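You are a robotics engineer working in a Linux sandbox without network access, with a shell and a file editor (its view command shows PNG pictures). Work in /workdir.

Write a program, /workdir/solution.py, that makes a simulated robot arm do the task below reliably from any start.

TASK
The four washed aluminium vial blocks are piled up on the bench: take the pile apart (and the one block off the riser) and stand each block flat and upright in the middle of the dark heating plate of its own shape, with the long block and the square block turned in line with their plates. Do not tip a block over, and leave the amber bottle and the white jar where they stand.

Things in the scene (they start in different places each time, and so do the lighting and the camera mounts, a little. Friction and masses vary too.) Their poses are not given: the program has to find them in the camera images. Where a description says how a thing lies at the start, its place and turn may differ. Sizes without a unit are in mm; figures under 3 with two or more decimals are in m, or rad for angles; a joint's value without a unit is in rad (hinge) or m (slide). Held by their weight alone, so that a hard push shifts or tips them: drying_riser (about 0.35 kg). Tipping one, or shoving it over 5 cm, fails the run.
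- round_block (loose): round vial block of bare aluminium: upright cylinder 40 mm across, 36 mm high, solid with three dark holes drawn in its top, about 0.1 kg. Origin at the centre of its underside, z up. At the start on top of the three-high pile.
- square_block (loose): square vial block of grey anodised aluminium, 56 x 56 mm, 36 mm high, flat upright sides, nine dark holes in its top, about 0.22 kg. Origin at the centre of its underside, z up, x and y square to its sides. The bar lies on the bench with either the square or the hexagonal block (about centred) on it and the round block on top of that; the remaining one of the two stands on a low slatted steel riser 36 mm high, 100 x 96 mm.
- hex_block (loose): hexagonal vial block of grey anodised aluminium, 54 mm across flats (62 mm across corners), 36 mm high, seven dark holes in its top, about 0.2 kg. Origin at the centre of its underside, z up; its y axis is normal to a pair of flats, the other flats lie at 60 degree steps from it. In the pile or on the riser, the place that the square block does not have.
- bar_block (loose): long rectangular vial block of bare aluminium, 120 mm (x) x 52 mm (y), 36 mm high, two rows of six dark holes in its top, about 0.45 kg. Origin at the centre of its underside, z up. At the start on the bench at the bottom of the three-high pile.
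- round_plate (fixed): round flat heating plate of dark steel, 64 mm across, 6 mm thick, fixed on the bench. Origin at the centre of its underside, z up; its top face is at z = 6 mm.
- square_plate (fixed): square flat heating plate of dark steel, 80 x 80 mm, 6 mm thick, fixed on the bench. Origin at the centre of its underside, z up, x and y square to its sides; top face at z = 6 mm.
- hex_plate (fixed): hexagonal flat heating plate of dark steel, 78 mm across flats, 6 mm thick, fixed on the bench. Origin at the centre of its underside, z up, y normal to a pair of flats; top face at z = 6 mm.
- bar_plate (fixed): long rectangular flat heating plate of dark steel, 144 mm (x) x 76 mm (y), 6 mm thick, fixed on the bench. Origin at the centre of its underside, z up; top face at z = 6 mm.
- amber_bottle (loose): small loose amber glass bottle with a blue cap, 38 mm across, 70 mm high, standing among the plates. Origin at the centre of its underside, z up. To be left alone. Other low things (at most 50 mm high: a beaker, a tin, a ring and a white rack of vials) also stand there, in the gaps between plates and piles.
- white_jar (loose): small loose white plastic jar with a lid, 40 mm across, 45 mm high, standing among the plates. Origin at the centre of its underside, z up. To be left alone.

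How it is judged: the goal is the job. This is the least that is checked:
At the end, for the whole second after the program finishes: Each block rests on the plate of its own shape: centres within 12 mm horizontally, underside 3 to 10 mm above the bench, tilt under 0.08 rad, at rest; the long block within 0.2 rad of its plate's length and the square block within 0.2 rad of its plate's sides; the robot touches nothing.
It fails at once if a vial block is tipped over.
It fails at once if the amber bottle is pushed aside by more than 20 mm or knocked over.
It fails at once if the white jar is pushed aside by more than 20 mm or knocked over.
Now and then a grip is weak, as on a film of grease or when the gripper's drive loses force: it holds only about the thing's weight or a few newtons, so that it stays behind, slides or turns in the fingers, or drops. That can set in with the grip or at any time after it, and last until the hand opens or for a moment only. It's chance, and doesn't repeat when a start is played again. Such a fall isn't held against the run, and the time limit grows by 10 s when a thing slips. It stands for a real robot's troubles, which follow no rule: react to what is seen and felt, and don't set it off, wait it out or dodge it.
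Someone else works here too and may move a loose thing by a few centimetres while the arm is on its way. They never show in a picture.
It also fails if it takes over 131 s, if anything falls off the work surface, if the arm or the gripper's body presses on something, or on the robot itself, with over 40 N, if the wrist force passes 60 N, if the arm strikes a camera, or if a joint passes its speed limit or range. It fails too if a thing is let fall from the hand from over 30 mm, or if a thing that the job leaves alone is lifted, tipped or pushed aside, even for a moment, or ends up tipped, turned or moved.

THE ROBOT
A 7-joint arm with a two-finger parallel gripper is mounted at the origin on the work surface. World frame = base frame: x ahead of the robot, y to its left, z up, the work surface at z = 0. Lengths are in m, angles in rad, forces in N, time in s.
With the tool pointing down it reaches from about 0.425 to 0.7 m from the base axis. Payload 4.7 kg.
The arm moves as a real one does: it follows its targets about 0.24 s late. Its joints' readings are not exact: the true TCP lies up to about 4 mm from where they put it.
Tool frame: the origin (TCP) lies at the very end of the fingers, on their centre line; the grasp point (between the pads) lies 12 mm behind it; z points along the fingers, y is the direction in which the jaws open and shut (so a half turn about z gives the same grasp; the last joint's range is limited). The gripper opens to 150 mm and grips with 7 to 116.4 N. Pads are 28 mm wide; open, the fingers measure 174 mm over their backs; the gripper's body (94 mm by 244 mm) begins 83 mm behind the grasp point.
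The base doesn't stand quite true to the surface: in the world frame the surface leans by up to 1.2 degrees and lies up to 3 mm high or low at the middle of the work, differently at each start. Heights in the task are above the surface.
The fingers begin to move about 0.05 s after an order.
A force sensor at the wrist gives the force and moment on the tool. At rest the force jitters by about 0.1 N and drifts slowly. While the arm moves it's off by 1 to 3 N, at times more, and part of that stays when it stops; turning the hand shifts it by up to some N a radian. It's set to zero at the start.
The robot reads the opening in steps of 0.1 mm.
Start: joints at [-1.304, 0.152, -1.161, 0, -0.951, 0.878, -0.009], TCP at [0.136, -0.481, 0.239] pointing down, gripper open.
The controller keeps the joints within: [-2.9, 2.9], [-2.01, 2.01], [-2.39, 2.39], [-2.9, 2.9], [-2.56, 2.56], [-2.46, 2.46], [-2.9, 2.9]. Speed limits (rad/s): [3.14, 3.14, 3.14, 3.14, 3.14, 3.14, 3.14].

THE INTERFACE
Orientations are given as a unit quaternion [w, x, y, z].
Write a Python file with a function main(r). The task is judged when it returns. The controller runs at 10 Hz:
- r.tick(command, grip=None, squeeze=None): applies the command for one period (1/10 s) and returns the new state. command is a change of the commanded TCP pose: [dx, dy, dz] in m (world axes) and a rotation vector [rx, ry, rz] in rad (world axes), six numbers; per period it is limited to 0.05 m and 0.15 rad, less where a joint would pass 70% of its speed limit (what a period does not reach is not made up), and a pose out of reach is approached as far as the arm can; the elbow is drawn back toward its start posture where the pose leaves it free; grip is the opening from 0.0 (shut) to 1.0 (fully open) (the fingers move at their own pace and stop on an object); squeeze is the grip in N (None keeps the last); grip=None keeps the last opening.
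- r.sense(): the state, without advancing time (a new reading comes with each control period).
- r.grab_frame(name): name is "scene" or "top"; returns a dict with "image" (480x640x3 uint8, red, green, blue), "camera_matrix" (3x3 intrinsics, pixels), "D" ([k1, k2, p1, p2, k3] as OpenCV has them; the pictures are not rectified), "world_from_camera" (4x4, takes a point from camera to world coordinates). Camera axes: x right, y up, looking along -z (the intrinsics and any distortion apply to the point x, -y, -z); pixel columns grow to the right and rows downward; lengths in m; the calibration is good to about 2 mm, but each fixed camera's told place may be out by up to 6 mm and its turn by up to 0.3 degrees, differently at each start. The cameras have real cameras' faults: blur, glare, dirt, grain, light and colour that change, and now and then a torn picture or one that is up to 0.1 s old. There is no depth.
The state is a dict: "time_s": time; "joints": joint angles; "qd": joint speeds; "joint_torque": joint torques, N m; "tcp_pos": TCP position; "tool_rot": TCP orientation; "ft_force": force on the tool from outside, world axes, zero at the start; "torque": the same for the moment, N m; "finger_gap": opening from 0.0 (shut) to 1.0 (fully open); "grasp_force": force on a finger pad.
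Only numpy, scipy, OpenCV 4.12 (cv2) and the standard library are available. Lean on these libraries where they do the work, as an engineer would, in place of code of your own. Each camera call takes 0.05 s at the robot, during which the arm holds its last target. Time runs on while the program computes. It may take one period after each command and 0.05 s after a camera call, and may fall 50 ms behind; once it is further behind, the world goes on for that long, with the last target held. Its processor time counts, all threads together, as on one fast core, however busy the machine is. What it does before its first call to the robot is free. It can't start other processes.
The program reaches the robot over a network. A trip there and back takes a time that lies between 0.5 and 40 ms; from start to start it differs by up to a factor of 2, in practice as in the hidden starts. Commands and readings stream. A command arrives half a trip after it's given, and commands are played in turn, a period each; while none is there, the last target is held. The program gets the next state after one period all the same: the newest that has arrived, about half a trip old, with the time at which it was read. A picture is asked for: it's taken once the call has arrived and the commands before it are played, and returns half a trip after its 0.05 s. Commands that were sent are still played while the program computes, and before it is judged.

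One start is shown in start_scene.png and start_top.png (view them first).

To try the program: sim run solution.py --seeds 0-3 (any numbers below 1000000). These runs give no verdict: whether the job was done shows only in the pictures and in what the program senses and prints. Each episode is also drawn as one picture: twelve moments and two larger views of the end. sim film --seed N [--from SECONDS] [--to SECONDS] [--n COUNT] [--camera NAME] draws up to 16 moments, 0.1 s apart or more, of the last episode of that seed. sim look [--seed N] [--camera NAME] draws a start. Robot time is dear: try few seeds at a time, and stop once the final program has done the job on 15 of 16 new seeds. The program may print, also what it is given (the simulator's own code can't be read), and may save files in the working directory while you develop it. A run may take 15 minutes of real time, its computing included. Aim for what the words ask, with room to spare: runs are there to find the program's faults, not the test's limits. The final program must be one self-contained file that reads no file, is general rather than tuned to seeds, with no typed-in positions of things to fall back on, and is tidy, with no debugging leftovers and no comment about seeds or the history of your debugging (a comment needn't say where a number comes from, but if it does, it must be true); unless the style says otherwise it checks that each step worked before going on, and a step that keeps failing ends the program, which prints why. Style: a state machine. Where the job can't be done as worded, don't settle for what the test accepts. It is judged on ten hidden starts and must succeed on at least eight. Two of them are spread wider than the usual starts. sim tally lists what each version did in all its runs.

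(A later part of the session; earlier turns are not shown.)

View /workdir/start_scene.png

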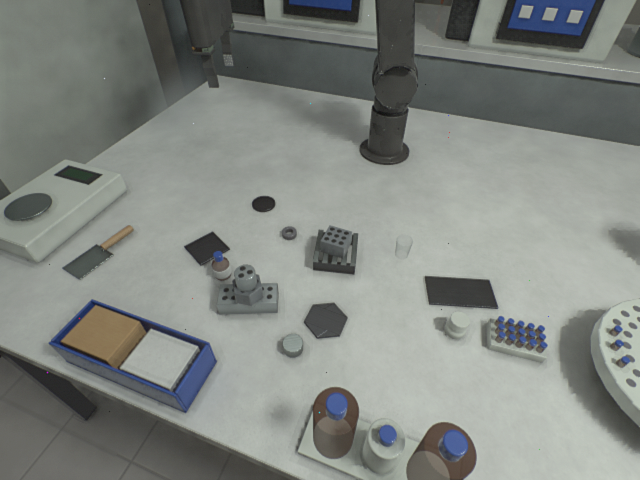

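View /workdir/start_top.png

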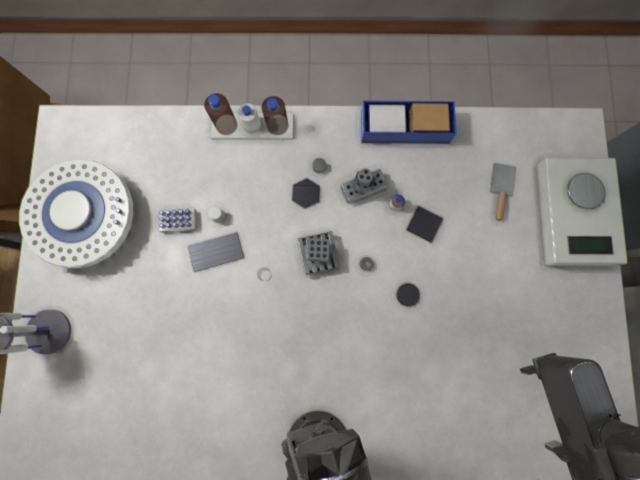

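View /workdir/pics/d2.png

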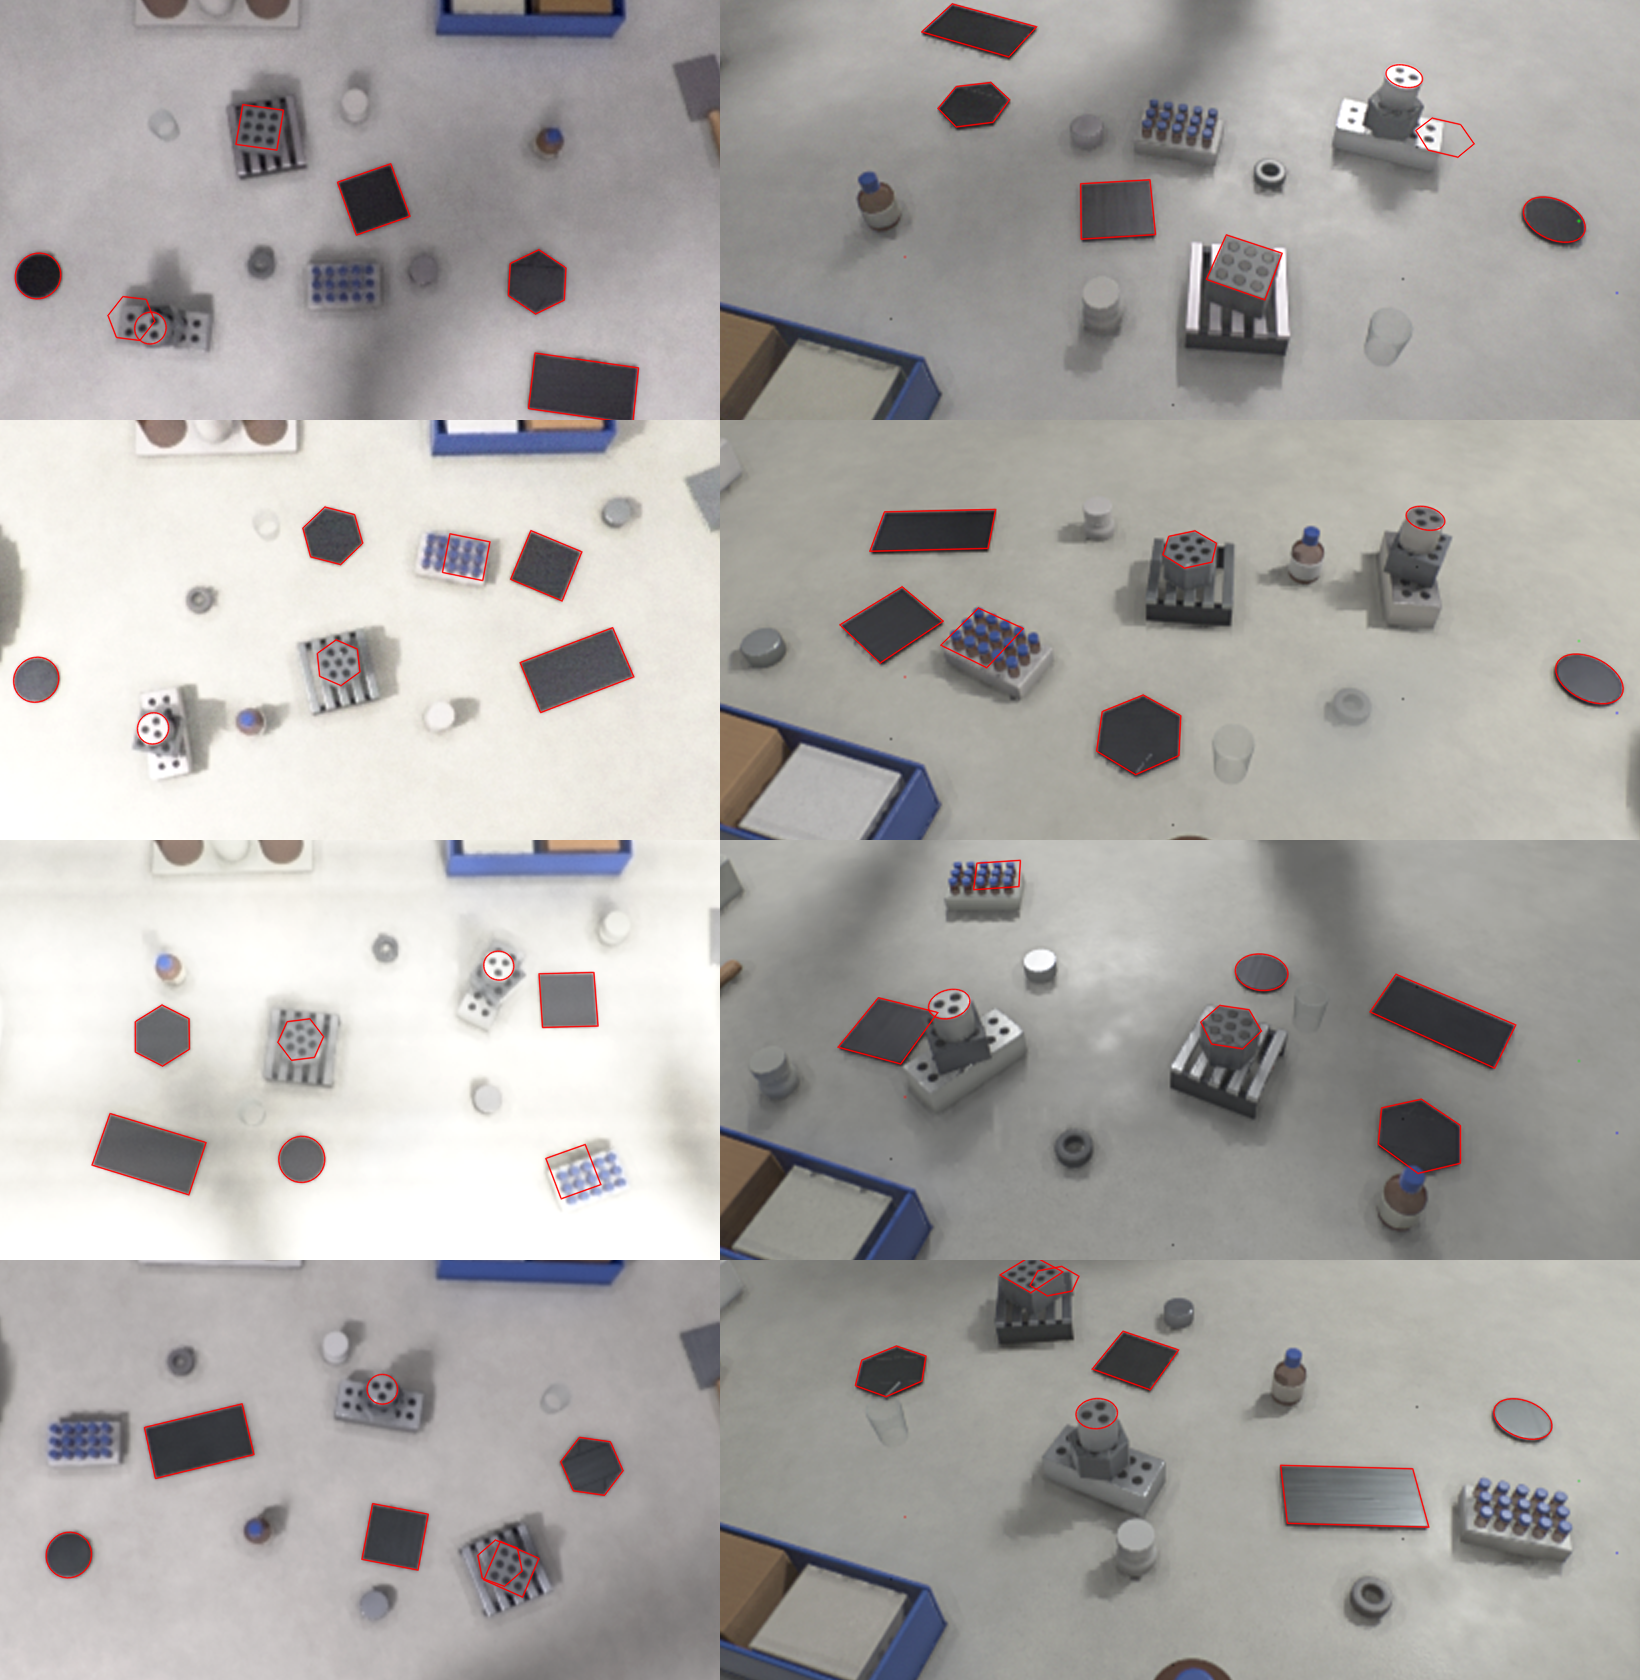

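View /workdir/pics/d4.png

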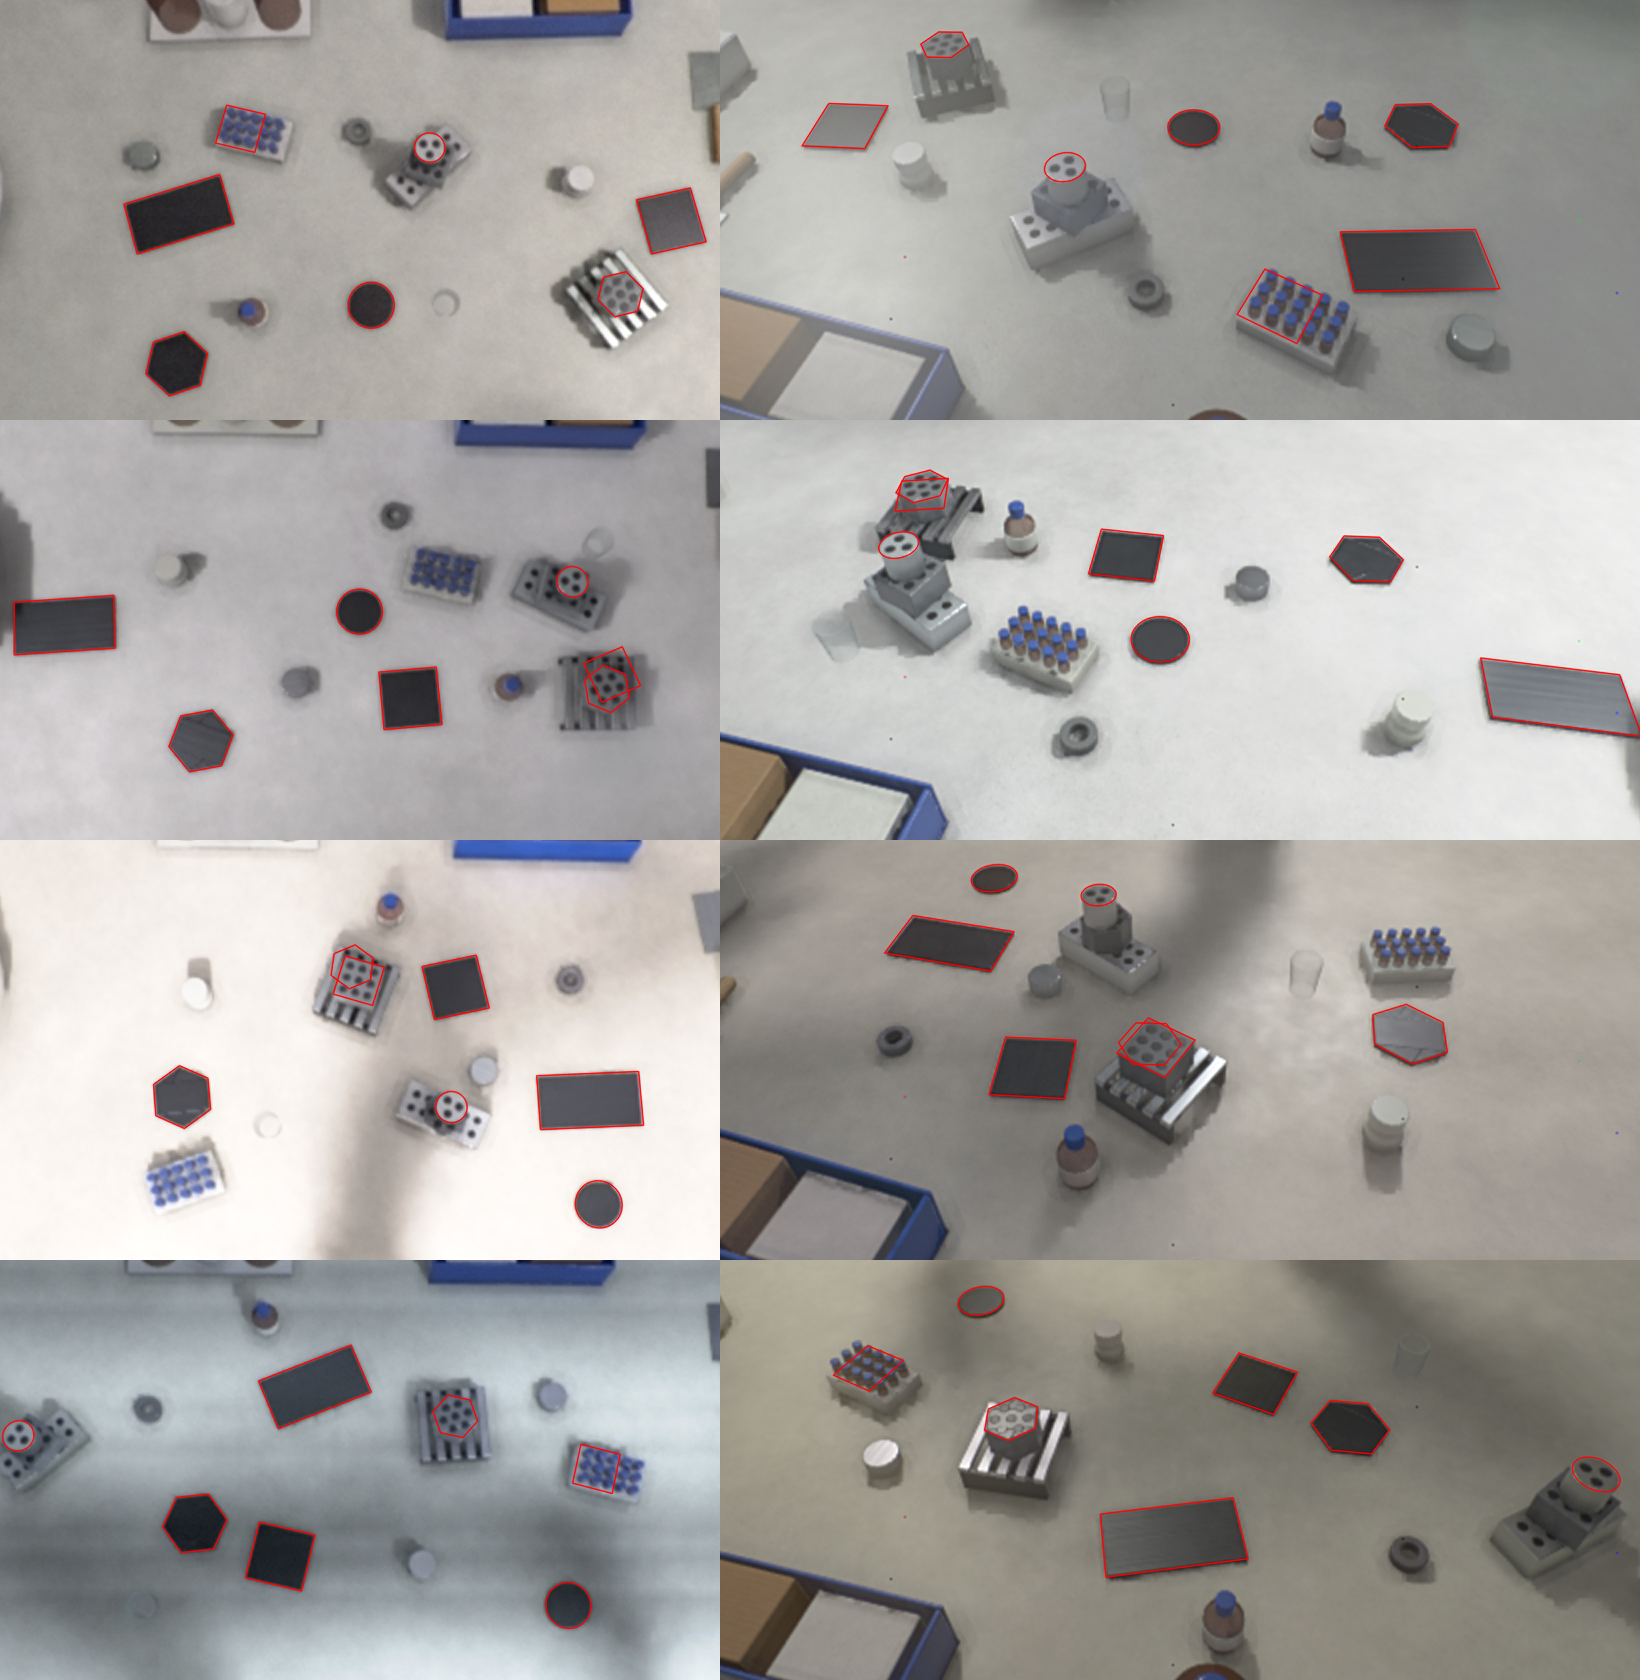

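```bash
cd /workdir; cat > dev/exp.py <<'E'
import numpy as np, pickle
from scipy.spatial.transform import Rotation as R
def main(r):
    L=[]; s=r.sense(); cmd=s['tcp_pos'].copy()
    def t(d=(0,0,0),w=(0,0,0),tag='',**k):
        nonlocal s,cmd
        s=r.tick(list(d)+list(w),**k); cmd=cmd+d; L.append((tag,cmd.copy(),s)); return s
    def go(p,v=.02,tag='',**k):
        while np.linalg.norm(p-cmd)>1e-6:
            d=p-cmd; n=np.linalg.norm(d); t(d*min(1,v/n),tag=tag,**k)
        for i in range(7): t(tag=tag+'w')
    for i in range(10): t(tag='hold')
    for i in range(18): t(tag='close',grip=0,squeeze=40)
    u=np.array([np.cos(-1.2),np.sin(-1.2),0]); Z=np.array([0,0,1.])
    go(u*.5+Z*.17,tag='a'); go(u*.36+Z*.17,.01,tag='in'); go(u*.5+Z*.17,tag='b')
    go(u*.5+Z*.04,tag='dn'); go(u*.36+Z*.04,.01,tag='inlow');go(u*.5+Z*.04,tag='c')
    f0=s['ft_force'][2]
    for i in range(60):
        t((0,0,-.0015),tag='touch')
        if s['ft_force'][2]-f0>4: break
    for i in range(8): t(tag='press')
    go(cmd+Z*.2,tag='up')
    go(np.array([.55,-.1,.2]),.04,tag='mid',grip=.5)
    fr=[r.grab_frame(n) for n in ('scene','top')]
    go(np.array([.76,-.14,.2]),.01,tag='out')
    go(np.array([.55,-.1,.2]),.02,tag='back')
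    for i in range(12): t(w=(0,0,.13),tag='rot')
    for i in range(7): t(tag='rotw')
    fr+=[r.grab_frame(n) for n in ('scene','top')]
    pickle.dump((L,fr),open('/workdir/dev/exp.pkl','wb'))
E
sim run dev/exp.py --seeds 0; cat > dev/pe.py <<'E'
import pickle,numpy as np,cv2
from scipy.spatial.transform import Rotation as R
np.set_printoptions(precision=1,suppress=True,linewidth=200,floatmode='fixed')
L,fr=pickle.load(open('/workdir/dev/exp.pkl','rb'))
for i,(tag,c,s) in enumerate(L):
    if i%3 and tag not in('touch','press') and i+1<len(L) and L[i+1][0]==tag: continue
    Rm=R.from_quat(s['tool_rot'],scalar_first=True).as_matrix()
    print('%.1f'%s['time_s'],tag,'r%.0f'%(np.hypot(*s['tcp_pos'][:2])*1e3),'z%.1f'%(s['tcp_pos'][2]*1e3),(s['tcp_pos']-c)*1e3,'F',s['ft_force'],'tilt',np.degrees(Rm[:2,2]),'g%.1f %.0f'%(s['finger_gap']*150,s['grasp_force']),' '.join('%.2f'%q for q in s['joints']))
cv2.imwrite('/workdir/pics/e.png',np.vstack([np.hstack([f['image'] for f in fr[k:k+2]]) for k in (0,2)])[...,::-1])
E
python3 dev/pe.py; ls pics
```

View /workdir/pics/e.png

```text
seed 0: ran (28.52 s)
  peaks (forces smoothed over 0.04 s; joint_speed as a share of its limit): {'wrist_N': 30.51, 'joint_speed': 0.51}
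seed 0 drawn, picture: /workdir/pics/film_25_0.png
1 run
0.1 hold r496 z230.4 [ 0.3 -0.7  1.0] F [ 0.2 -1.0  3.4] tilt [-0.0  1.0] g150.1 0 -1.30 0.16 -1.17 0.00 -0.96 0.87 -0.01
0.4 hold r496 z230.4 [ 0.3 -0.5  1.0] F [-0.1 -0.7  3.5] tilt [-0.0  1.0] g150.1 0 -1.30 0.16 -1.17 0.00 -0.96 0.87 -0.01
0.7 hold r496 z230.4 [ 0.3 -0.5  1.0] F [-0.2 -0.5  3.3] tilt [-0.0  1.0] g150.1 0 -1.30 0.16 -1.17 0.00 -0.96 0.87 -0.01
1.0 hold r496 z230.4 [ 0.3 -0.5  0.9] F [ 0.2 -0.4  3.0] tilt [-0.0  1.0] g150.1 0 -1.30 0.16 -1.17 0.00 -0.96 0.87 -0.01
1.3 close r496 z230.3 [ 0.3 -0.5  0.9] F [-0.1 -0.5  3.0] tilt [-0.0  1.0] g104.5 0 -1.30 0.16 -1.17 0.00 -0.96 0.87 -0.01
1.6 close r496 z230.3 [ 0.3 -0.5  0.9] F [ 0.0 -0.2  2.9] tilt [-0.0  1.0] g38.5 0 -1.30 0.16 -1.17 0.00 -0.96 0.87 -0.01
1.9 close r496 z230.3 [ 0.3 -0.4  0.8] F [ 0.2 -0.3  2.7] tilt [-0.0  1.1] g0.5 0 -1.30 0.16 -1.17 0.00 -0.96 0.87 -0.01
2.2 close r496 z230.2 [ 0.3 -0.4  0.8] F [-0.0 -0.3  2.6] tilt [-0.0  1.1] g0.5 0 -1.30 0.16 -1.17 0.00 -0.96 0.87 -0.01
2.5 close r496 z230.2 [ 0.3 -0.4  0.8] F [-0.0 -0.3  2.6] tilt [-0.0  1.1] g0.5 0 -1.30 0.16 -1.17 0.00 -0.96 0.87 -0.01
2.8 close r496 z230.2 [ 0.3 -0.4  0.8] F [ 0.2 -0.3  2.5] tilt [-0.0  1.1] g0.5 0 -1.30 0.16 -1.17 0.00 -0.96 0.87 -0.01
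3.1 a r498 z218.3 [-30.0  -9.6  36.9] F [-1.7 -0.1  3.2] tilt [-0.3  0.7] g0.5 0 -1.29 0.16 -1.20 -0.00 -0.95 0.85 0.01
3.2 a r501 z206.6 [-24.5  -9.4  36.6] F [-2.0 -1.7  2.4] tilt [0.0 0.5] g0.5 0 -1.26 0.16 -1.23 0.00 -0.94 0.83 0.03
3.4 aw r503 z187.7 [-2.2 -4.0 17.7] F [1.6 0.1 2.4] tilt [0.1 0.2] g0.5 0 -1.22 0.16 -1.27 0.00 -0.93 0.79 0.06
3.7 aw r505 z181.5 [-0.9 -5.2 11.5] F [-0.1 -0.4  2.8] tilt [ 0.1 -0.1] g0.5 0 -1.21 0.16 -1.29 0.00 -0.92 0.77 0.08
3.9 aw r504 z180.2 [-1.0 -5.0 10.2] F [ 0.0 -0.5  2.4] tilt [ 0.0 -0.0] g0.5 0 -1.21 0.16 -1.29 0.00 -0.92 0.77 0.08
4.0 in r504 z179.6 [  2.4 -14.3   9.6] F [-0.2 -0.4  3.3] tilt [ 0.0 -0.0] g0.5 0 -1.21 0.16 -1.29 -0.00 -0.92 0.77 0.08
4.3 in r488 z177.9 [  7.3 -26.8   7.9] F [ 0.2 -0.7  3.0] tilt [-0.0 -0.1] g0.5 0 -1.21 0.11 -1.34 -0.00 -0.94 0.75 0.08
4.6 in r458 z179.4 [  6.9 -27.2   9.4] F [ 0.4 -0.2  2.8] tilt [-0.0 -0.1] g0.5 0 -1.22 0.03 -1.42 -0.00 -0.97 0.73 0.08
4.9 in r428 z179.6 [  6.5 -27.1   9.6] F [ 0.4 -0.8  3.0] tilt [-0.0 -0.0] g0.5 0 -1.22 -0.05 -1.49 -0.00 -0.99 0.70 0.08
5.2 in r398 z179.6 [  6.5 -27.0   9.6] F [ 0.1 -1.1  2.4] tilt [-0.0 -0.0] g0.5 0 -1.22 -0.13 -1.56 -0.00 -1.02 0.68 0.07
5.3 in r388 z179.6 [  6.5 -27.0   9.6] F [ 0.5 -0.7  2.5] tilt [-0.0 -0.0] g0.5 0 -1.22 -0.16 -1.59 -0.00 -1.03 0.68 0.07
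5.5 inw r367 z179.5 [-0.7 -8.2  9.5] F [-1.1  1.3  2.4] tilt [-0.2  0.5] g0.5 0 -1.22 -0.20 -1.62 -0.00 -1.05 0.68 0.07
5.8 inw r365 z179.1 [-1.8 -5.6  9.1] F [ 0.1 -0.4  2.7] tilt [-0.1  0.1] g0.5 0 -1.22 -0.22 -1.64 -0.00 -1.06 0.67 0.07
6.0 inw r364 z179.1 [-1.9 -5.4  9.1] F [ 0.2 -0.4  2.8] tilt [-0.0  0.0] g0.5 0 -1.22 -0.22 -1.64 -0.00 -1.06 0.67 0.07
6.1 b r364 z179.0 [-9.1 13.2  9.0] F [ 0.2 -0.6  2.8] tilt [-0.0  0.0] g0.5 0 -1.22 -0.22 -1.64 -0.00 -1.06 0.67 0.07
6.4 b r398 z177.1 [-19.5  37.9   7.1] F [-0.4  0.2  2.2] tilt [-0.1  0.2] g0.5 0 -1.22 -0.12 -1.56 -0.00 -1.02 0.68 0.07
6.7 b r455 z177.2 [-21.6  39.9   7.2] F [ 1.2 -0.4  3.4] tilt [-0.1  0.3] g0.5 0 -1.22 0.03 -1.42 -0.00 -0.96 0.73 0.08
7.0 bw r498 z176.8 [-6.1  0.2  6.8] F [ 0.1 -0.6  2.6] tilt [-0.0 -0.1] g0.5 0 -1.22 0.14 -1.31 -0.00 -0.92 0.76 0.08
7.3 bw r504 z178.8 [-2.4 -5.0  8.8] F [ 0.1 -0.3  2.7] tilt [-0.0 -0.0] g0.5 0 -1.22 0.16 -1.29 -0.00 -0.92 0.77 0.08
7.4 bw r504 z178.9 [-2.0 -5.3  8.9] F [ 0.1 -0.3  2.9] tilt [-0.0 -0.0] g0.5 0 -1.22 0.16 -1.29 -0.00 -0.92 0.77 0.08
7.6 dn r505 z176.8 [-1.7 -5.8 46.8] F [-0.0 -0.2  5.7] tilt [-0.0 -0.0] g0.5 0 -1.22 0.16 -1.30 -0.00 -0.91 0.77 0.08
7.9 dn r505 z127.3 [-1.5 -6.1 57.3] F [0.1 0.4 3.6] tilt [-0.1  0.1] g0.5 0 -1.22 0.18 -1.39 -0.00 -0.88 0.69 0.08
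8.1 dn r505 z88.3 [-1.5 -6.3 48.3] F [ 0.2 -0.5  2.7] tilt [-0.1  0.1] g0.5 0 -1.22 0.20 -1.46 -0.00 -0.86 0.63 0.08
8.2 dnw r505 z71.1 [-1.5 -6.1 31.1] F [-0.5 -0.3  1.9] tilt [-0.1  0.1] g0.5 0 -1.22 0.21 -1.49 -0.00 -0.84 0.60 0.08
8.5 dnw r505 z51.9 [-1.4 -5.7 11.9] F [-0.1 -0.4  2.6] tilt [0.0 0.0] g0.5 0 -1.22 0.22 -1.52 0.00 -0.83 0.57 0.08
8.8 dnw r505 z49.6 [-1.3 -5.5  9.6] F [ 0.1 -0.3  2.8] tilt [ 0.0 -0.0] g0.5 0 -1.22 0.23 -1.52 0.00 -0.83 0.57 0.08
9.1 inlow r497 z46.9 [  7.0 -26.6   6.9] F [ 0.0 -1.2  3.0] tilt [ 0.1 -0.2] g0.5 0 -1.22 0.20 -1.55 0.00 -0.83 0.55 0.08
9.4 inlow r468 z49.1 [  7.7 -27.0   9.1] F [-0.6 -0.6  3.4] tilt [ 0.0 -0.1] g0.5 0 -1.22 0.13 -1.63 0.00 -0.85 0.53 0.08
9.7 inlow r438 z49.5 [  7.6 -26.8   9.5] F [ 0.2 -0.3  2.7] tilt [ 0.0 -0.0] g0.5 0 -1.22 0.05 -1.71 0.00 -0.88 0.50 0.08
10.0 inlow r408 z49.6 [  7.0 -27.0   9.6] F [0.0 0.1 2.5] tilt [ 0.0 -0.0] g0.5 0 -1.22 -0.03 -1.79 0.00 -0.90 0.48 0.08
10.2 inlow r388 z49.6 [  6.9 -27.0   9.6] F [-0.2 -0.0  2.5] tilt [ 0.0 -0.0] g0.5 0 -1.22 -0.09 -1.84 0.00 -0.92 0.47 0.07
10.3 inloww r377 z49.6 [  3.3 -17.4   9.6] F [ 0.1 -0.7  3.1] tilt [0.0 0.1] g0.5 0 -1.22 -0.12 -1.87 0.00 -0.93 0.46 0.07
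10.6 inloww r365 z49.2 [-1.1 -6.1  9.2] F [ 0.2 -0.3  2.9] tilt [-0.0  0.1] g0.5 0 -1.22 -0.15 -1.90 0.00 -0.94 0.46 0.07
10.9 inloww r364 z49.0 [-1.5 -5.1  9.0] F [ 0.2 -0.4  2.9] tilt [0.0 0.1] g0.5 0 -1.22 -0.16 -1.90 0.00 -0.94 0.46 0.07
11.2 c r381 z47.3 [-17.7  35.4   7.3] F [-1.0  0.3  2.6] tilt [-0.1  0.2] g0.5 0 -1.22 -0.10 -1.86 0.00 -0.92 0.47 0.07
11.5 c r435 z47.8 [-20.8  40.2   7.8] F [-0.1 -0.5  1.3] tilt [-0.1  0.2] g0.5 0 -1.22 0.05 -1.72 0.00 -0.87 0.51 0.07
11.6 c r455 z47.7 [-21.4  40.4   7.7] F [-0.4 -0.3  2.9] tilt [-0.1  0.2] g0.5 0 -1.22 0.10 -1.67 0.00 -0.85 0.53 0.08
11.8 cw r492 z47.4 [-8.1  5.3  7.4] F [ 0.8 -2.7  3.2] tilt [ 0.2 -0.4] g0.5 0 -1.22 0.18 -1.57 0.00 -0.83 0.55 0.08
12.1 cw r503 z48.5 [-2.7 -4.1  8.5] F [ 0.1 -0.5  2.7] tilt [ 0.0 -0.0] g0.5 0 -1.22 0.22 -1.53 0.00 -0.82 0.57 0.08
12.3 cw r504 z48.9 [-1.7 -5.0  8.9] F [-0.1 -0.2  2.7] tilt [ 0.0 -0.0] g0.5 0 -1.22 0.22 -1.53 0.00 -0.82 0.57 0.08
12.4 touch r504 z49.0 [-1.5 -5.2 10.5] F [-0.2 -0.2  2.9] tilt [ 0.0 -0.0] g0.5 0 -1.22 0.22 -1.53 0.00 -0.82 0.57 0.08
12.5 touch r504 z48.6 [-1.4 -5.2 11.6] F [ 0.0 -0.1  2.8] tilt [0.0 0.0] g0.5 0 -1.22 0.22 -1.53 0.00 -0.82 0.57 0.08
12.6 touch r504 z48.1 [-1.4 -5.2 12.6] F [ 0.2 -0.1  2.9] tilt [0.0 0.1] g0.5 0 -1.22 0.22 -1.53 0.00 -0.82 0.57 0.08
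12.7 touch r505 z47.5 [-1.4 -5.4 13.5] F [ 0.0 -0.4  2.8] tilt [-0.0  0.1] g0.5 0 -1.22 0.23 -1.53 0.00 -0.81 0.57 0.08
12.8 touch r505 z46.9 [-1.2 -5.8 14.4] F [-0.0 -0.1  2.9] tilt [0.0 0.1] g0.5 0 -1.22 0.23 -1.53 0.00 -0.81 0.57 0.08
12.9 touch r506 z46.3 [-0.9 -6.6 15.3] F [ 0.0 -0.2  2.8] tilt [ 0.0 -0.0] g0.5 0 -1.22 0.23 -1.53 0.00 -0.81 0.57 0.08
13.0 touch r506 z44.5 [-0.8 -7.0 15.0] F [ 0.3 -0.9  3.0] tilt [ 0.1 -0.1] g0.5 0 -1.22 0.23 -1.53 0.00 -0.81 0.57 0.08
13.1 touch r505 z42.0 [-1.2 -5.9 14.0] F [ 0.2 -0.1  2.7] tilt [0.0 0.0] g0.5 0 -1.22 0.23 -1.54 0.00 -0.81 0.56 0.08
13.2 touch r504 z39.8 [-1.6 -4.9 13.3] F [-0.0 -0.3  3.0] tilt [-0.0  0.1] g0.5 0 -1.22 0.23 -1.54 0.00 -0.81 0.56 0.08
13.3 touch r504 z38.0 [-1.5 -5.0 13.0] F [ 0.2 -0.6  2.6] tilt [-0.0  0.1] g0.5 0 -1.22 0.23 -1.54 0.00 -0.81 0.56 0.08
13.4 touch r504 z36.3 [-1.5 -5.1 12.8] F [ 0.0 -0.4  2.9] tilt [0.0 0.1] g0.5 0 -1.22 0.24 -1.54 0.00 -0.81 0.56 0.08
13.5 touch r504 z34.7 [-1.5 -5.2 12.7] F [-0.2 -0.2  2.8] tilt [0.0 0.0] g0.5 0 -1.22 0.24 -1.55 0.00 -0.81 0.55 0.08
13.6 touch r504 z33.1 [-1.4 -5.2 12.6] F [-0.0 -0.3  2.7] tilt [0.0 0.0] g0.5 0 -1.22 0.24 -1.55 0.00 -0.80 0.55 0.08
13.7 touch r504 z31.6 [-1.4 -5.3 12.6] F [ 0.1 -0.4  2.8] tilt [0.0 0.0] g0.5 0 -1.22 0.24 -1.55 0.00 -0.80 0.55 0.08
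13.8 touch r504 z30.1 [-1.8 -5.5 12.6] F [-0.4 -0.8  3.1] tilt [-0.0  0.0] g0.5 0 -1.22 0.24 -1.55 -0.00 -0.80 0.55 0.08
13.9 touch r504 z28.6 [-1.8 -5.5 12.6] F [-0.2 -0.4  3.0] tilt [-0.0 -0.0] g0.5 0 -1.22 0.24 -1.55 -0.00 -0.80 0.54 0.08
14.0 touch r504 z27.1 [-1.8 -5.5 12.6] F [ 0.0 -0.1  3.2] tilt [-0.0 -0.0] g0.5 0 -1.22 0.24 -1.56 -0.00 -0.80 0.54 0.08
14.1 touch r505 z25.5 [-1.7 -5.5 12.5] F [ 0.0 -0.1  3.2] tilt [-0.0 -0.0] g0.5 0 -1.22 0.25 -1.56 -0.00 -0.80 0.54 0.08
14.2 touch r505 z24.0 [-1.8 -5.5 12.5] F [ 0.1 -0.2  2.9] tilt [-0.0 -0.0] g0.5 0 -1.22 0.25 -1.56 -0.00 -0.80 0.54 0.08
14.3 touch r505 z22.5 [-1.8 -5.5 12.5] F [ 0.0 -0.2  3.0] tilt [-0.0 -0.0] g0.5 0 -1.22 0.25 -1.56 -0.00 -0.80 0.53 0.08
14.4 touch r505 z21.0 [-1.8 -5.5 12.5] F [ 0.1 -0.7  2.8] tilt [-0.0 -0.0] g0.5 0 -1.22 0.25 -1.56 -0.00 -0.79 0.53 0.08
14.5 touch r505 z19.5 [-1.8 -5.5 12.5] F [ 0.1 -0.2  3.1] tilt [-0.0 -0.0] g0.5 0 -1.22 0.25 -1.57 -0.00 -0.79 0.53 0.08
14.6 touch r505 z18.0 [-1.8 -5.5 12.5] F [-0.0 -0.3  2.9] tilt [-0.0 -0.0] g0.5 0 -1.22 0.25 -1.57 -0.00 -0.79 0.53 0.08
14.7 touch r505 z16.5 [-1.8 -5.5 12.5] F [ 0.1 -0.3  2.7] tilt [-0.0 -0.0] g0.5 0 -1.22 0.26 -1.57 -0.00 -0.79 0.53 0.08
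14.8 touch r505 z15.0 [-1.8 -5.5 12.5] F [ 0.1 -0.4  3.0] tilt [-0.0 -0.0] g0.5 0 -1.22 0.26 -1.57 -0.00 -0.79 0.52 0.08
14.9 touch r505 z13.5 [-1.8 -5.5 12.5] F [-0.1 -0.5  2.8] tilt [-0.0 -0.0] g0.5 0 -1.22 0.26 -1.57 -0.00 -0.79 0.52 0.08
15.0 touch r505 z12.0 [-1.8 -5.5 12.5] F [-0.1 -0.5  2.8] tilt [-0.0 -0.0] g0.5 0 -1.22 0.26 -1.57 -0.00 -0.79 0.52 0.08
15.1 touch r505 z10.5 [-1.8 -5.5 12.5] F [-0.0 -0.1  3.1] tilt [-0.0 -0.0] g0.5 0 -1.22 0.26 -1.58 -0.00 -0.79 0.52 0.08
15.2 touch r505 z9.0 [-1.8 -5.5 12.5] F [-0.0 -0.5  2.9] tilt [-0.0 -0.0] g0.5 0 -1.22 0.26 -1.58 -0.00 -0.78 0.52 0.08
15.3 touch r505 z7.5 [-1.8 -5.5 12.5] F [-0.1 -0.4  2.8] tilt [-0.0 -0.0] g0.5 0 -1.22 0.27 -1.58 -0.00 -0.78 0.51 0.08
15.4 touch r505 z6.0 [-1.8 -5.5 12.5] F [ 0.0 -0.5  3.0] tilt [-0.0 -0.0] g0.5 0 -1.22 0.27 -1.58 -0.00 -0.78 0.51 0.08
15.5 touch r505 z4.5 [-1.8 -5.5 12.5] F [ 0.1 -0.5  3.0] tilt [-0.0 -0.0] g0.5 0 -1.22 0.27 -1.58 -0.00 -0.78 0.51 0.08
15.6 touch r505 z3.0 [-1.8 -5.5 12.5] F [ 0.2 -0.6  3.0] tilt [-0.0 -0.0] g0.5 0 -1.22 0.27 -1.58 -0.00 -0.78 0.51 0.08
15.7 touch r505 z1.5 [-1.8 -5.5 12.5] F [ 0.2 -0.3  2.9] tilt [-0.0 -0.0] g0.5 0 -1.22 0.27 -1.59 -0.00 -0.78 0.50 0.08
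15.8 touch r505 z0.0 [-1.8 -5.5 12.5] F [ 0.1 -0.2  2.8] tilt [-0.0 -0.0] g0.5 0 -1.22 0.27 -1.59 -0.00 -0.78 0.50 0.08
15.9 touch r505 z-0.2 [-1.7 -5.7 13.8] F [-0.6  1.3 15.0] tilt [-0.0 -0.0] g0.5 6 -1.22 0.28 -1.59 -0.00 -0.78 0.50 0.08
16.0 press r505 z-0.3 [-1.7 -5.7 13.7] F [-1.4  3.3 20.9] tilt [-0.0 -0.0] g0.5 9 -1.22 0.28 -1.59 -0.00 -0.78 0.50 0.08
16.1 press r505 z-0.3 [-1.7 -5.7 13.7] F [-1.6  4.5 26.4] tilt [-0.0  0.0] g0.5 12 -1.22 0.28 -1.59 -0.00 -0.77 0.50 0.08
16.2 press r505 z-0.3 [-1.7 -5.7 13.7] F [-2.0  4.9 28.3] tilt [-0.0  0.0] g0.5 13 -1.22 0.28 -1.59 -0.00 -0.77 0.50 0.08
16.3 press r505 z-0.3 [-1.7 -5.7 13.7] F [-2.0  5.2 29.3] tilt [-0.0  0.0] g0.5 13 -1.22 0.28 -1.59 -0.00 -0.77 0.50 0.08
16.4 press r505 z-0.3 [-1.7 -5.7 13.7] F [-2.2  5.3 29.7] tilt [-0.0  0.0] g0.5 13 -1.22 0.28 -1.59 -0.00 -0.77 0.50 0.08
16.5 press r505 z-0.3 [-1.7 -5.7 13.7] F [-2.2  5.4 29.9] tilt [-0.0  0.0] g0.5 13 -1.22 0.28 -1.59 -0.00 -0.77 0.50 0.08
16.6 press r505 z-0.4 [-1.7 -5.7 13.6] F [-2.2  5.3 30.1] tilt [-0.0  0.0] g0.5 14 -1.22 0.28 -1.59 -0.00 -0.77 0.50 0.08
16.7 press r505 z-0.3 [-1.7 -5.7 13.7] F [-2.2  5.4 30.0] tilt [-0.0  0.0] g0.5 14 -1.22 0.28 -1.59 -0.00 -0.77 0.50 0.08
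16.9 up r505 z-0.2 [ -1.7  -5.7 -26.2] F [ 0.3 -0.7  7.3] tilt [-0.0 -0.0] g0.5 2 -1.22 0.27 -1.59 -0.00 -0.77 0.50 0.08
17.2 up r504 z46.7 [ -2.0  -4.9 -39.3] F [ 0.5 -1.2  2.7] tilt [-0.1  0.2] g0.5 0 -1.22 0.23 -1.53 -0.00 -0.82 0.57 0.08
17.5 up r505 z108.0 [ -1.5  -6.2 -38.0] F [0.1 0.2 2.6] tilt [-0.0  0.0] g0.5 0 -1.22 0.18 -1.43 -0.00 -0.86 0.66 0.08
17.7 up r505 z148.0 [ -1.5  -6.2 -38.0] F [-0.9 -0.4  2.7] tilt [-0.0  0.0] g0.5 0 -1.22 0.17 -1.35 -0.00 -0.89 0.73 0.08
17.8 upw r505 z167.7 [ -1.4  -6.4 -18.3] F [ 0.3 -0.5  4.4] tilt [-0.0 -0.0] g0.5 0 -1.22 0.16 -1.31 -0.00 -0.90 0.76 0.08
18.1 upw r504 z191.6 [-1.8 -5.4  5.6] F [-0.1 -0.4  3.0] tilt [-0.0  0.0] g0.5 0 -1.22 0.16 -1.26 -0.00 -0.92 0.80 0.08
18.4 upw r504 z194.5 [-1.8 -5.3  8.5] F [ 0.1 -0.4  2.8] tilt [-0.0  0.0] g0.5 0 -1.22 0.16 -1.26 -0.00 -0.92 0.81 0.08
18.7 mid r497 z201.2 [-59.9 -70.5  12.0] F [6.3 0.6 3.2] tilt [ 0.4 -0.8] g45.9 0 -1.15 0.12 -1.28 0.00 -0.93 0.79 0.16
19.0 mid r470 z204.6 [-66.3 -76.9  12.1] F [-0.4 -1.6  2.5] tilt [ 0.3 -0.3] g74.9 0 -0.93 0.06 -1.34 0.00 -0.96 0.78 0.39
19.3 mid r468 z205.7 [-68.4 -76.4  10.0] F [-1.2 -0.4  2.8] tilt [ 0.2 -0.2] g75.0 0 -0.68 0.06 -1.34 0.00 -0.96 0.78 0.64
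19.6 mid r497 z209.0 [-68.5 -75.0  10.1] F [0.6 0.0 1.9] tilt [ 0.1 -0.0] g75.0 0 -0.43 0.14 -1.25 0.00 -0.94 0.82 0.88
19.7 mid r512 z210.3 [-68.1 -74.2  10.3] F [ 0.0 -0.8  2.1] tilt [ 0.1 -0.0] g75.0 0 -0.36 0.18 -1.20 0.00 -0.92 0.84 0.95
19.9 midw r547 z211.7 [-17.3 -25.7  11.7] F [ 1.1 -0.2  2.9] tilt [ 0.7 -0.1] g75.0 0 -0.24 0.26 -1.10 0.00 -0.89 0.87 1.06
20.2 midw r557 z210.1 [-3.2 -7.1 10.1] F [ 0.2 -0.4  2.9] tilt [0.2 0.0] g75.0 0 -0.20 0.30 -1.06 0.00 -0.88 0.90 1.10
20.4 midw r558 z209.4 [-1.9 -5.7  9.4] F [-0.0 -0.4  2.9] tilt [0.1 0.1] g75.0 0 -0.20 0.31 -1.06 0.00 -0.88 0.90 1.10
20.6 out r558 z209.2 [-11.5  -3.3   9.2] F [ 0.0 -0.4  2.7] tilt [-0.0  0.1] g75.0 0 -0.20 0.31 -1.05 0.00 -0.88 0.90 1.10
20.9 out r576 z209.2 [-23.7  -0.7   9.2] F [-0.1 -0.6  2.3] tilt [-0.2  0.1] g75.0 0 -0.20 0.36 -0.99 0.00 -0.86 0.93 1.10
21.2 out r605 z208.9 [-24.9  -0.5   8.9] F [ 0.2 -0.7  3.3] tilt [-0.2  0.1] g75.0 0 -0.20 0.45 -0.89 0.00 -0.82 0.98 1.10
21.5 out r635 z208.7 [-24.9  -0.5   8.7] F [-0.3 -0.1  2.4] tilt [-0.2  0.1] g75.0 0 -0.20 0.54 -0.77 0.00 -0.78 1.05 1.10
21.8 out r665 z208.6 [-24.9  -0.5   8.6] F [ 0.2 -0.0  2.7] tilt [-0.2  0.1] g75.0 0 -0.20 0.65 -0.63 0.00 -0.74 1.13 1.10
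22.1 out r695 z208.4 [-24.7  -0.5   8.4] F [ 0.2 -0.6  3.1] tilt [-0.2  0.1] g75.0 0 -0.20 0.76 -0.48 0.00 -0.67 1.24 1.10
22.4 out r726 z208.6 [-24.0  -0.7   8.6] F [-0.4 -0.3  2.6] tilt [-0.2  0.1] g75.0 0 -0.20 0.90 -0.28 0.00 -0.56 1.40 1.10
22.7 out r759 z207.2 [-14.8  -2.6   7.2] F [ 0.7 -0.3  3.2] tilt [0.3 0.0] g75.0 0 -0.20 1.10 -0.06 0.00 -0.23 1.75 1.10
23.0 outw r766 z204.2 [-7.9 -3.9  4.2] F [ 0.1 -0.3  2.8] tilt [ 0.6 -0.0] g75.0 0 -0.20 1.16 -0.01 0.00 -0.03 1.94 1.10
23.3 outw r765 z205.8 [-8.9 -4.0  5.8] F [-0.1 -0.3  2.9] tilt [ 0.5 -0.1] g75.0 0 -0.20 1.16 -0.00 0.00 -0.00 1.96 1.10
23.4 outw r765 z205.9 [-9.0 -4.0  5.9] F [-0.0 -0.2  2.9] tilt [ 0.5 -0.1] g75.0 0 -0.20 1.16 -0.00 0.00 -0.00 1.97 1.10
23.6 back r764 z203.5 [ 29.5 -11.4   3.5] F [ 0.7 -0.6  1.4] tilt [ 0.3 -0.1] g75.0 0 -0.20 1.12 -0.07 0.00 -0.01 1.93 1.10
23.9 back r732 z210.5 [ 57.3 -16.4  10.5] F [ 0.9 -0.9  2.9] tilt [ 0.6 -0.1] g75.0 0 -0.20 0.83 -0.52 0.00 -0.07 1.72 1.10
24.2 back r673 z211.4 [ 58.4 -16.2  11.4] F [ 0.1 -0.4  3.2] tilt [ 0.7 -0.1] g75.0 0 -0.20 0.57 -0.86 0.00 -0.17 1.52 1.10
24.5 back r612 z211.9 [ 50.9 -14.3  11.9] F [-0.3 -1.2  3.2] tilt [ 0.6 -0.1] g75.0 0 -0.20 0.37 -1.10 0.00 -0.28 1.38 1.10
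24.8 backw r574 z210.7 [13.8 -6.9 10.7] F [-0.9 -0.0  2.8] tilt [ 0.3 -0.1] g75.0 0 -0.20 0.27 -1.21 0.00 -0.37 1.29 1.10
25.1 backw r567 z206.9 [ 6.8 -6.2  6.9] F [ 0.1 -0.3  2.6] tilt [ 0.2 -0.0] g75.0 0 -0.20 0.26 -1.22 0.00 -0.43 1.23 1.10
25.2 backw r565 z205.0 [ 4.7 -6.2  5.0] F [ 0.2 -0.6  2.7] tilt [-0.0  0.0] g75.0 0 -0.20 0.26 -1.22 0.00 -0.45 1.22 1.10
25.4 rot r566 z208.1 [ 5.6 -6.9  8.1] F [0.1 0.2 3.1] tilt [ 0.4 -0.1] g75.0 0 -0.20 0.26 -1.21 0.00 -0.48 1.19 1.05
25.7 rot r566 z209.9 [ 5.4 -7.9  9.9] F [-0.7 -0.2  2.8] tilt [ 0.5 -0.1] g75.0 0 -0.20 0.26 -1.19 0.00 -0.53 1.16 0.74
26.0 rot r566 z209.9 [ 5.2 -8.9  9.9] F [-0.9 -0.6  3.1] tilt [ 0.4 -0.1] g75.0 0 -0.20 0.27 -1.17 0.00 -0.57 1.13 0.35
26.3 rot r566 z209.9 [ 5.1 -9.6  9.9] F [-0.4 -0.5  2.5] tilt [ 0.3 -0.1] g75.0 0 -0.20 0.27 -1.15 0.00 -0.60 1.10 -0.05
26.4 rot r566 z210.0 [ 5.0 -9.8 10.0] F [-0.0 -1.1  2.8] tilt [ 0.2 -0.0] g75.0 0 -0.20 0.28 -1.15 0.00 -0.61 1.10 -0.18
26.6 rotw r566 z209.9 [ 5.0 -9.9  9.9] F [-0.8 -0.4  3.2] tilt [ 0.2 -0.0] g75.0 0 -0.20 0.28 -1.14 0.00 -0.64 1.08 -0.39
26.9 rotw r566 z209.3 [ 6.0 -8.4  9.3] F [-0.7 -0.6  2.6] tilt [0.1 0.2] g75.0 0 -0.20 0.29 -1.12 0.00 -0.66 1.06 -0.46
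27.1 rotw r567 z208.5 [ 6.7 -7.6  8.5] F [-0.4 -0.6  2.7] tilt [0.1 0.3] g75.0 0 -0.20 0.30 -1.11 0.01 -0.68 1.05 -0.47
d0.png
d1.png
d2.png
d3.png
d4.png
d5.png
e.png
film_25_0.png
g.png
o0.png
o0a.png
o0b.png
o1.png
o1a.png
o1b.png
o2a.png
o2b.png
o3a.png
o3b.png
raw.png
z.png
```

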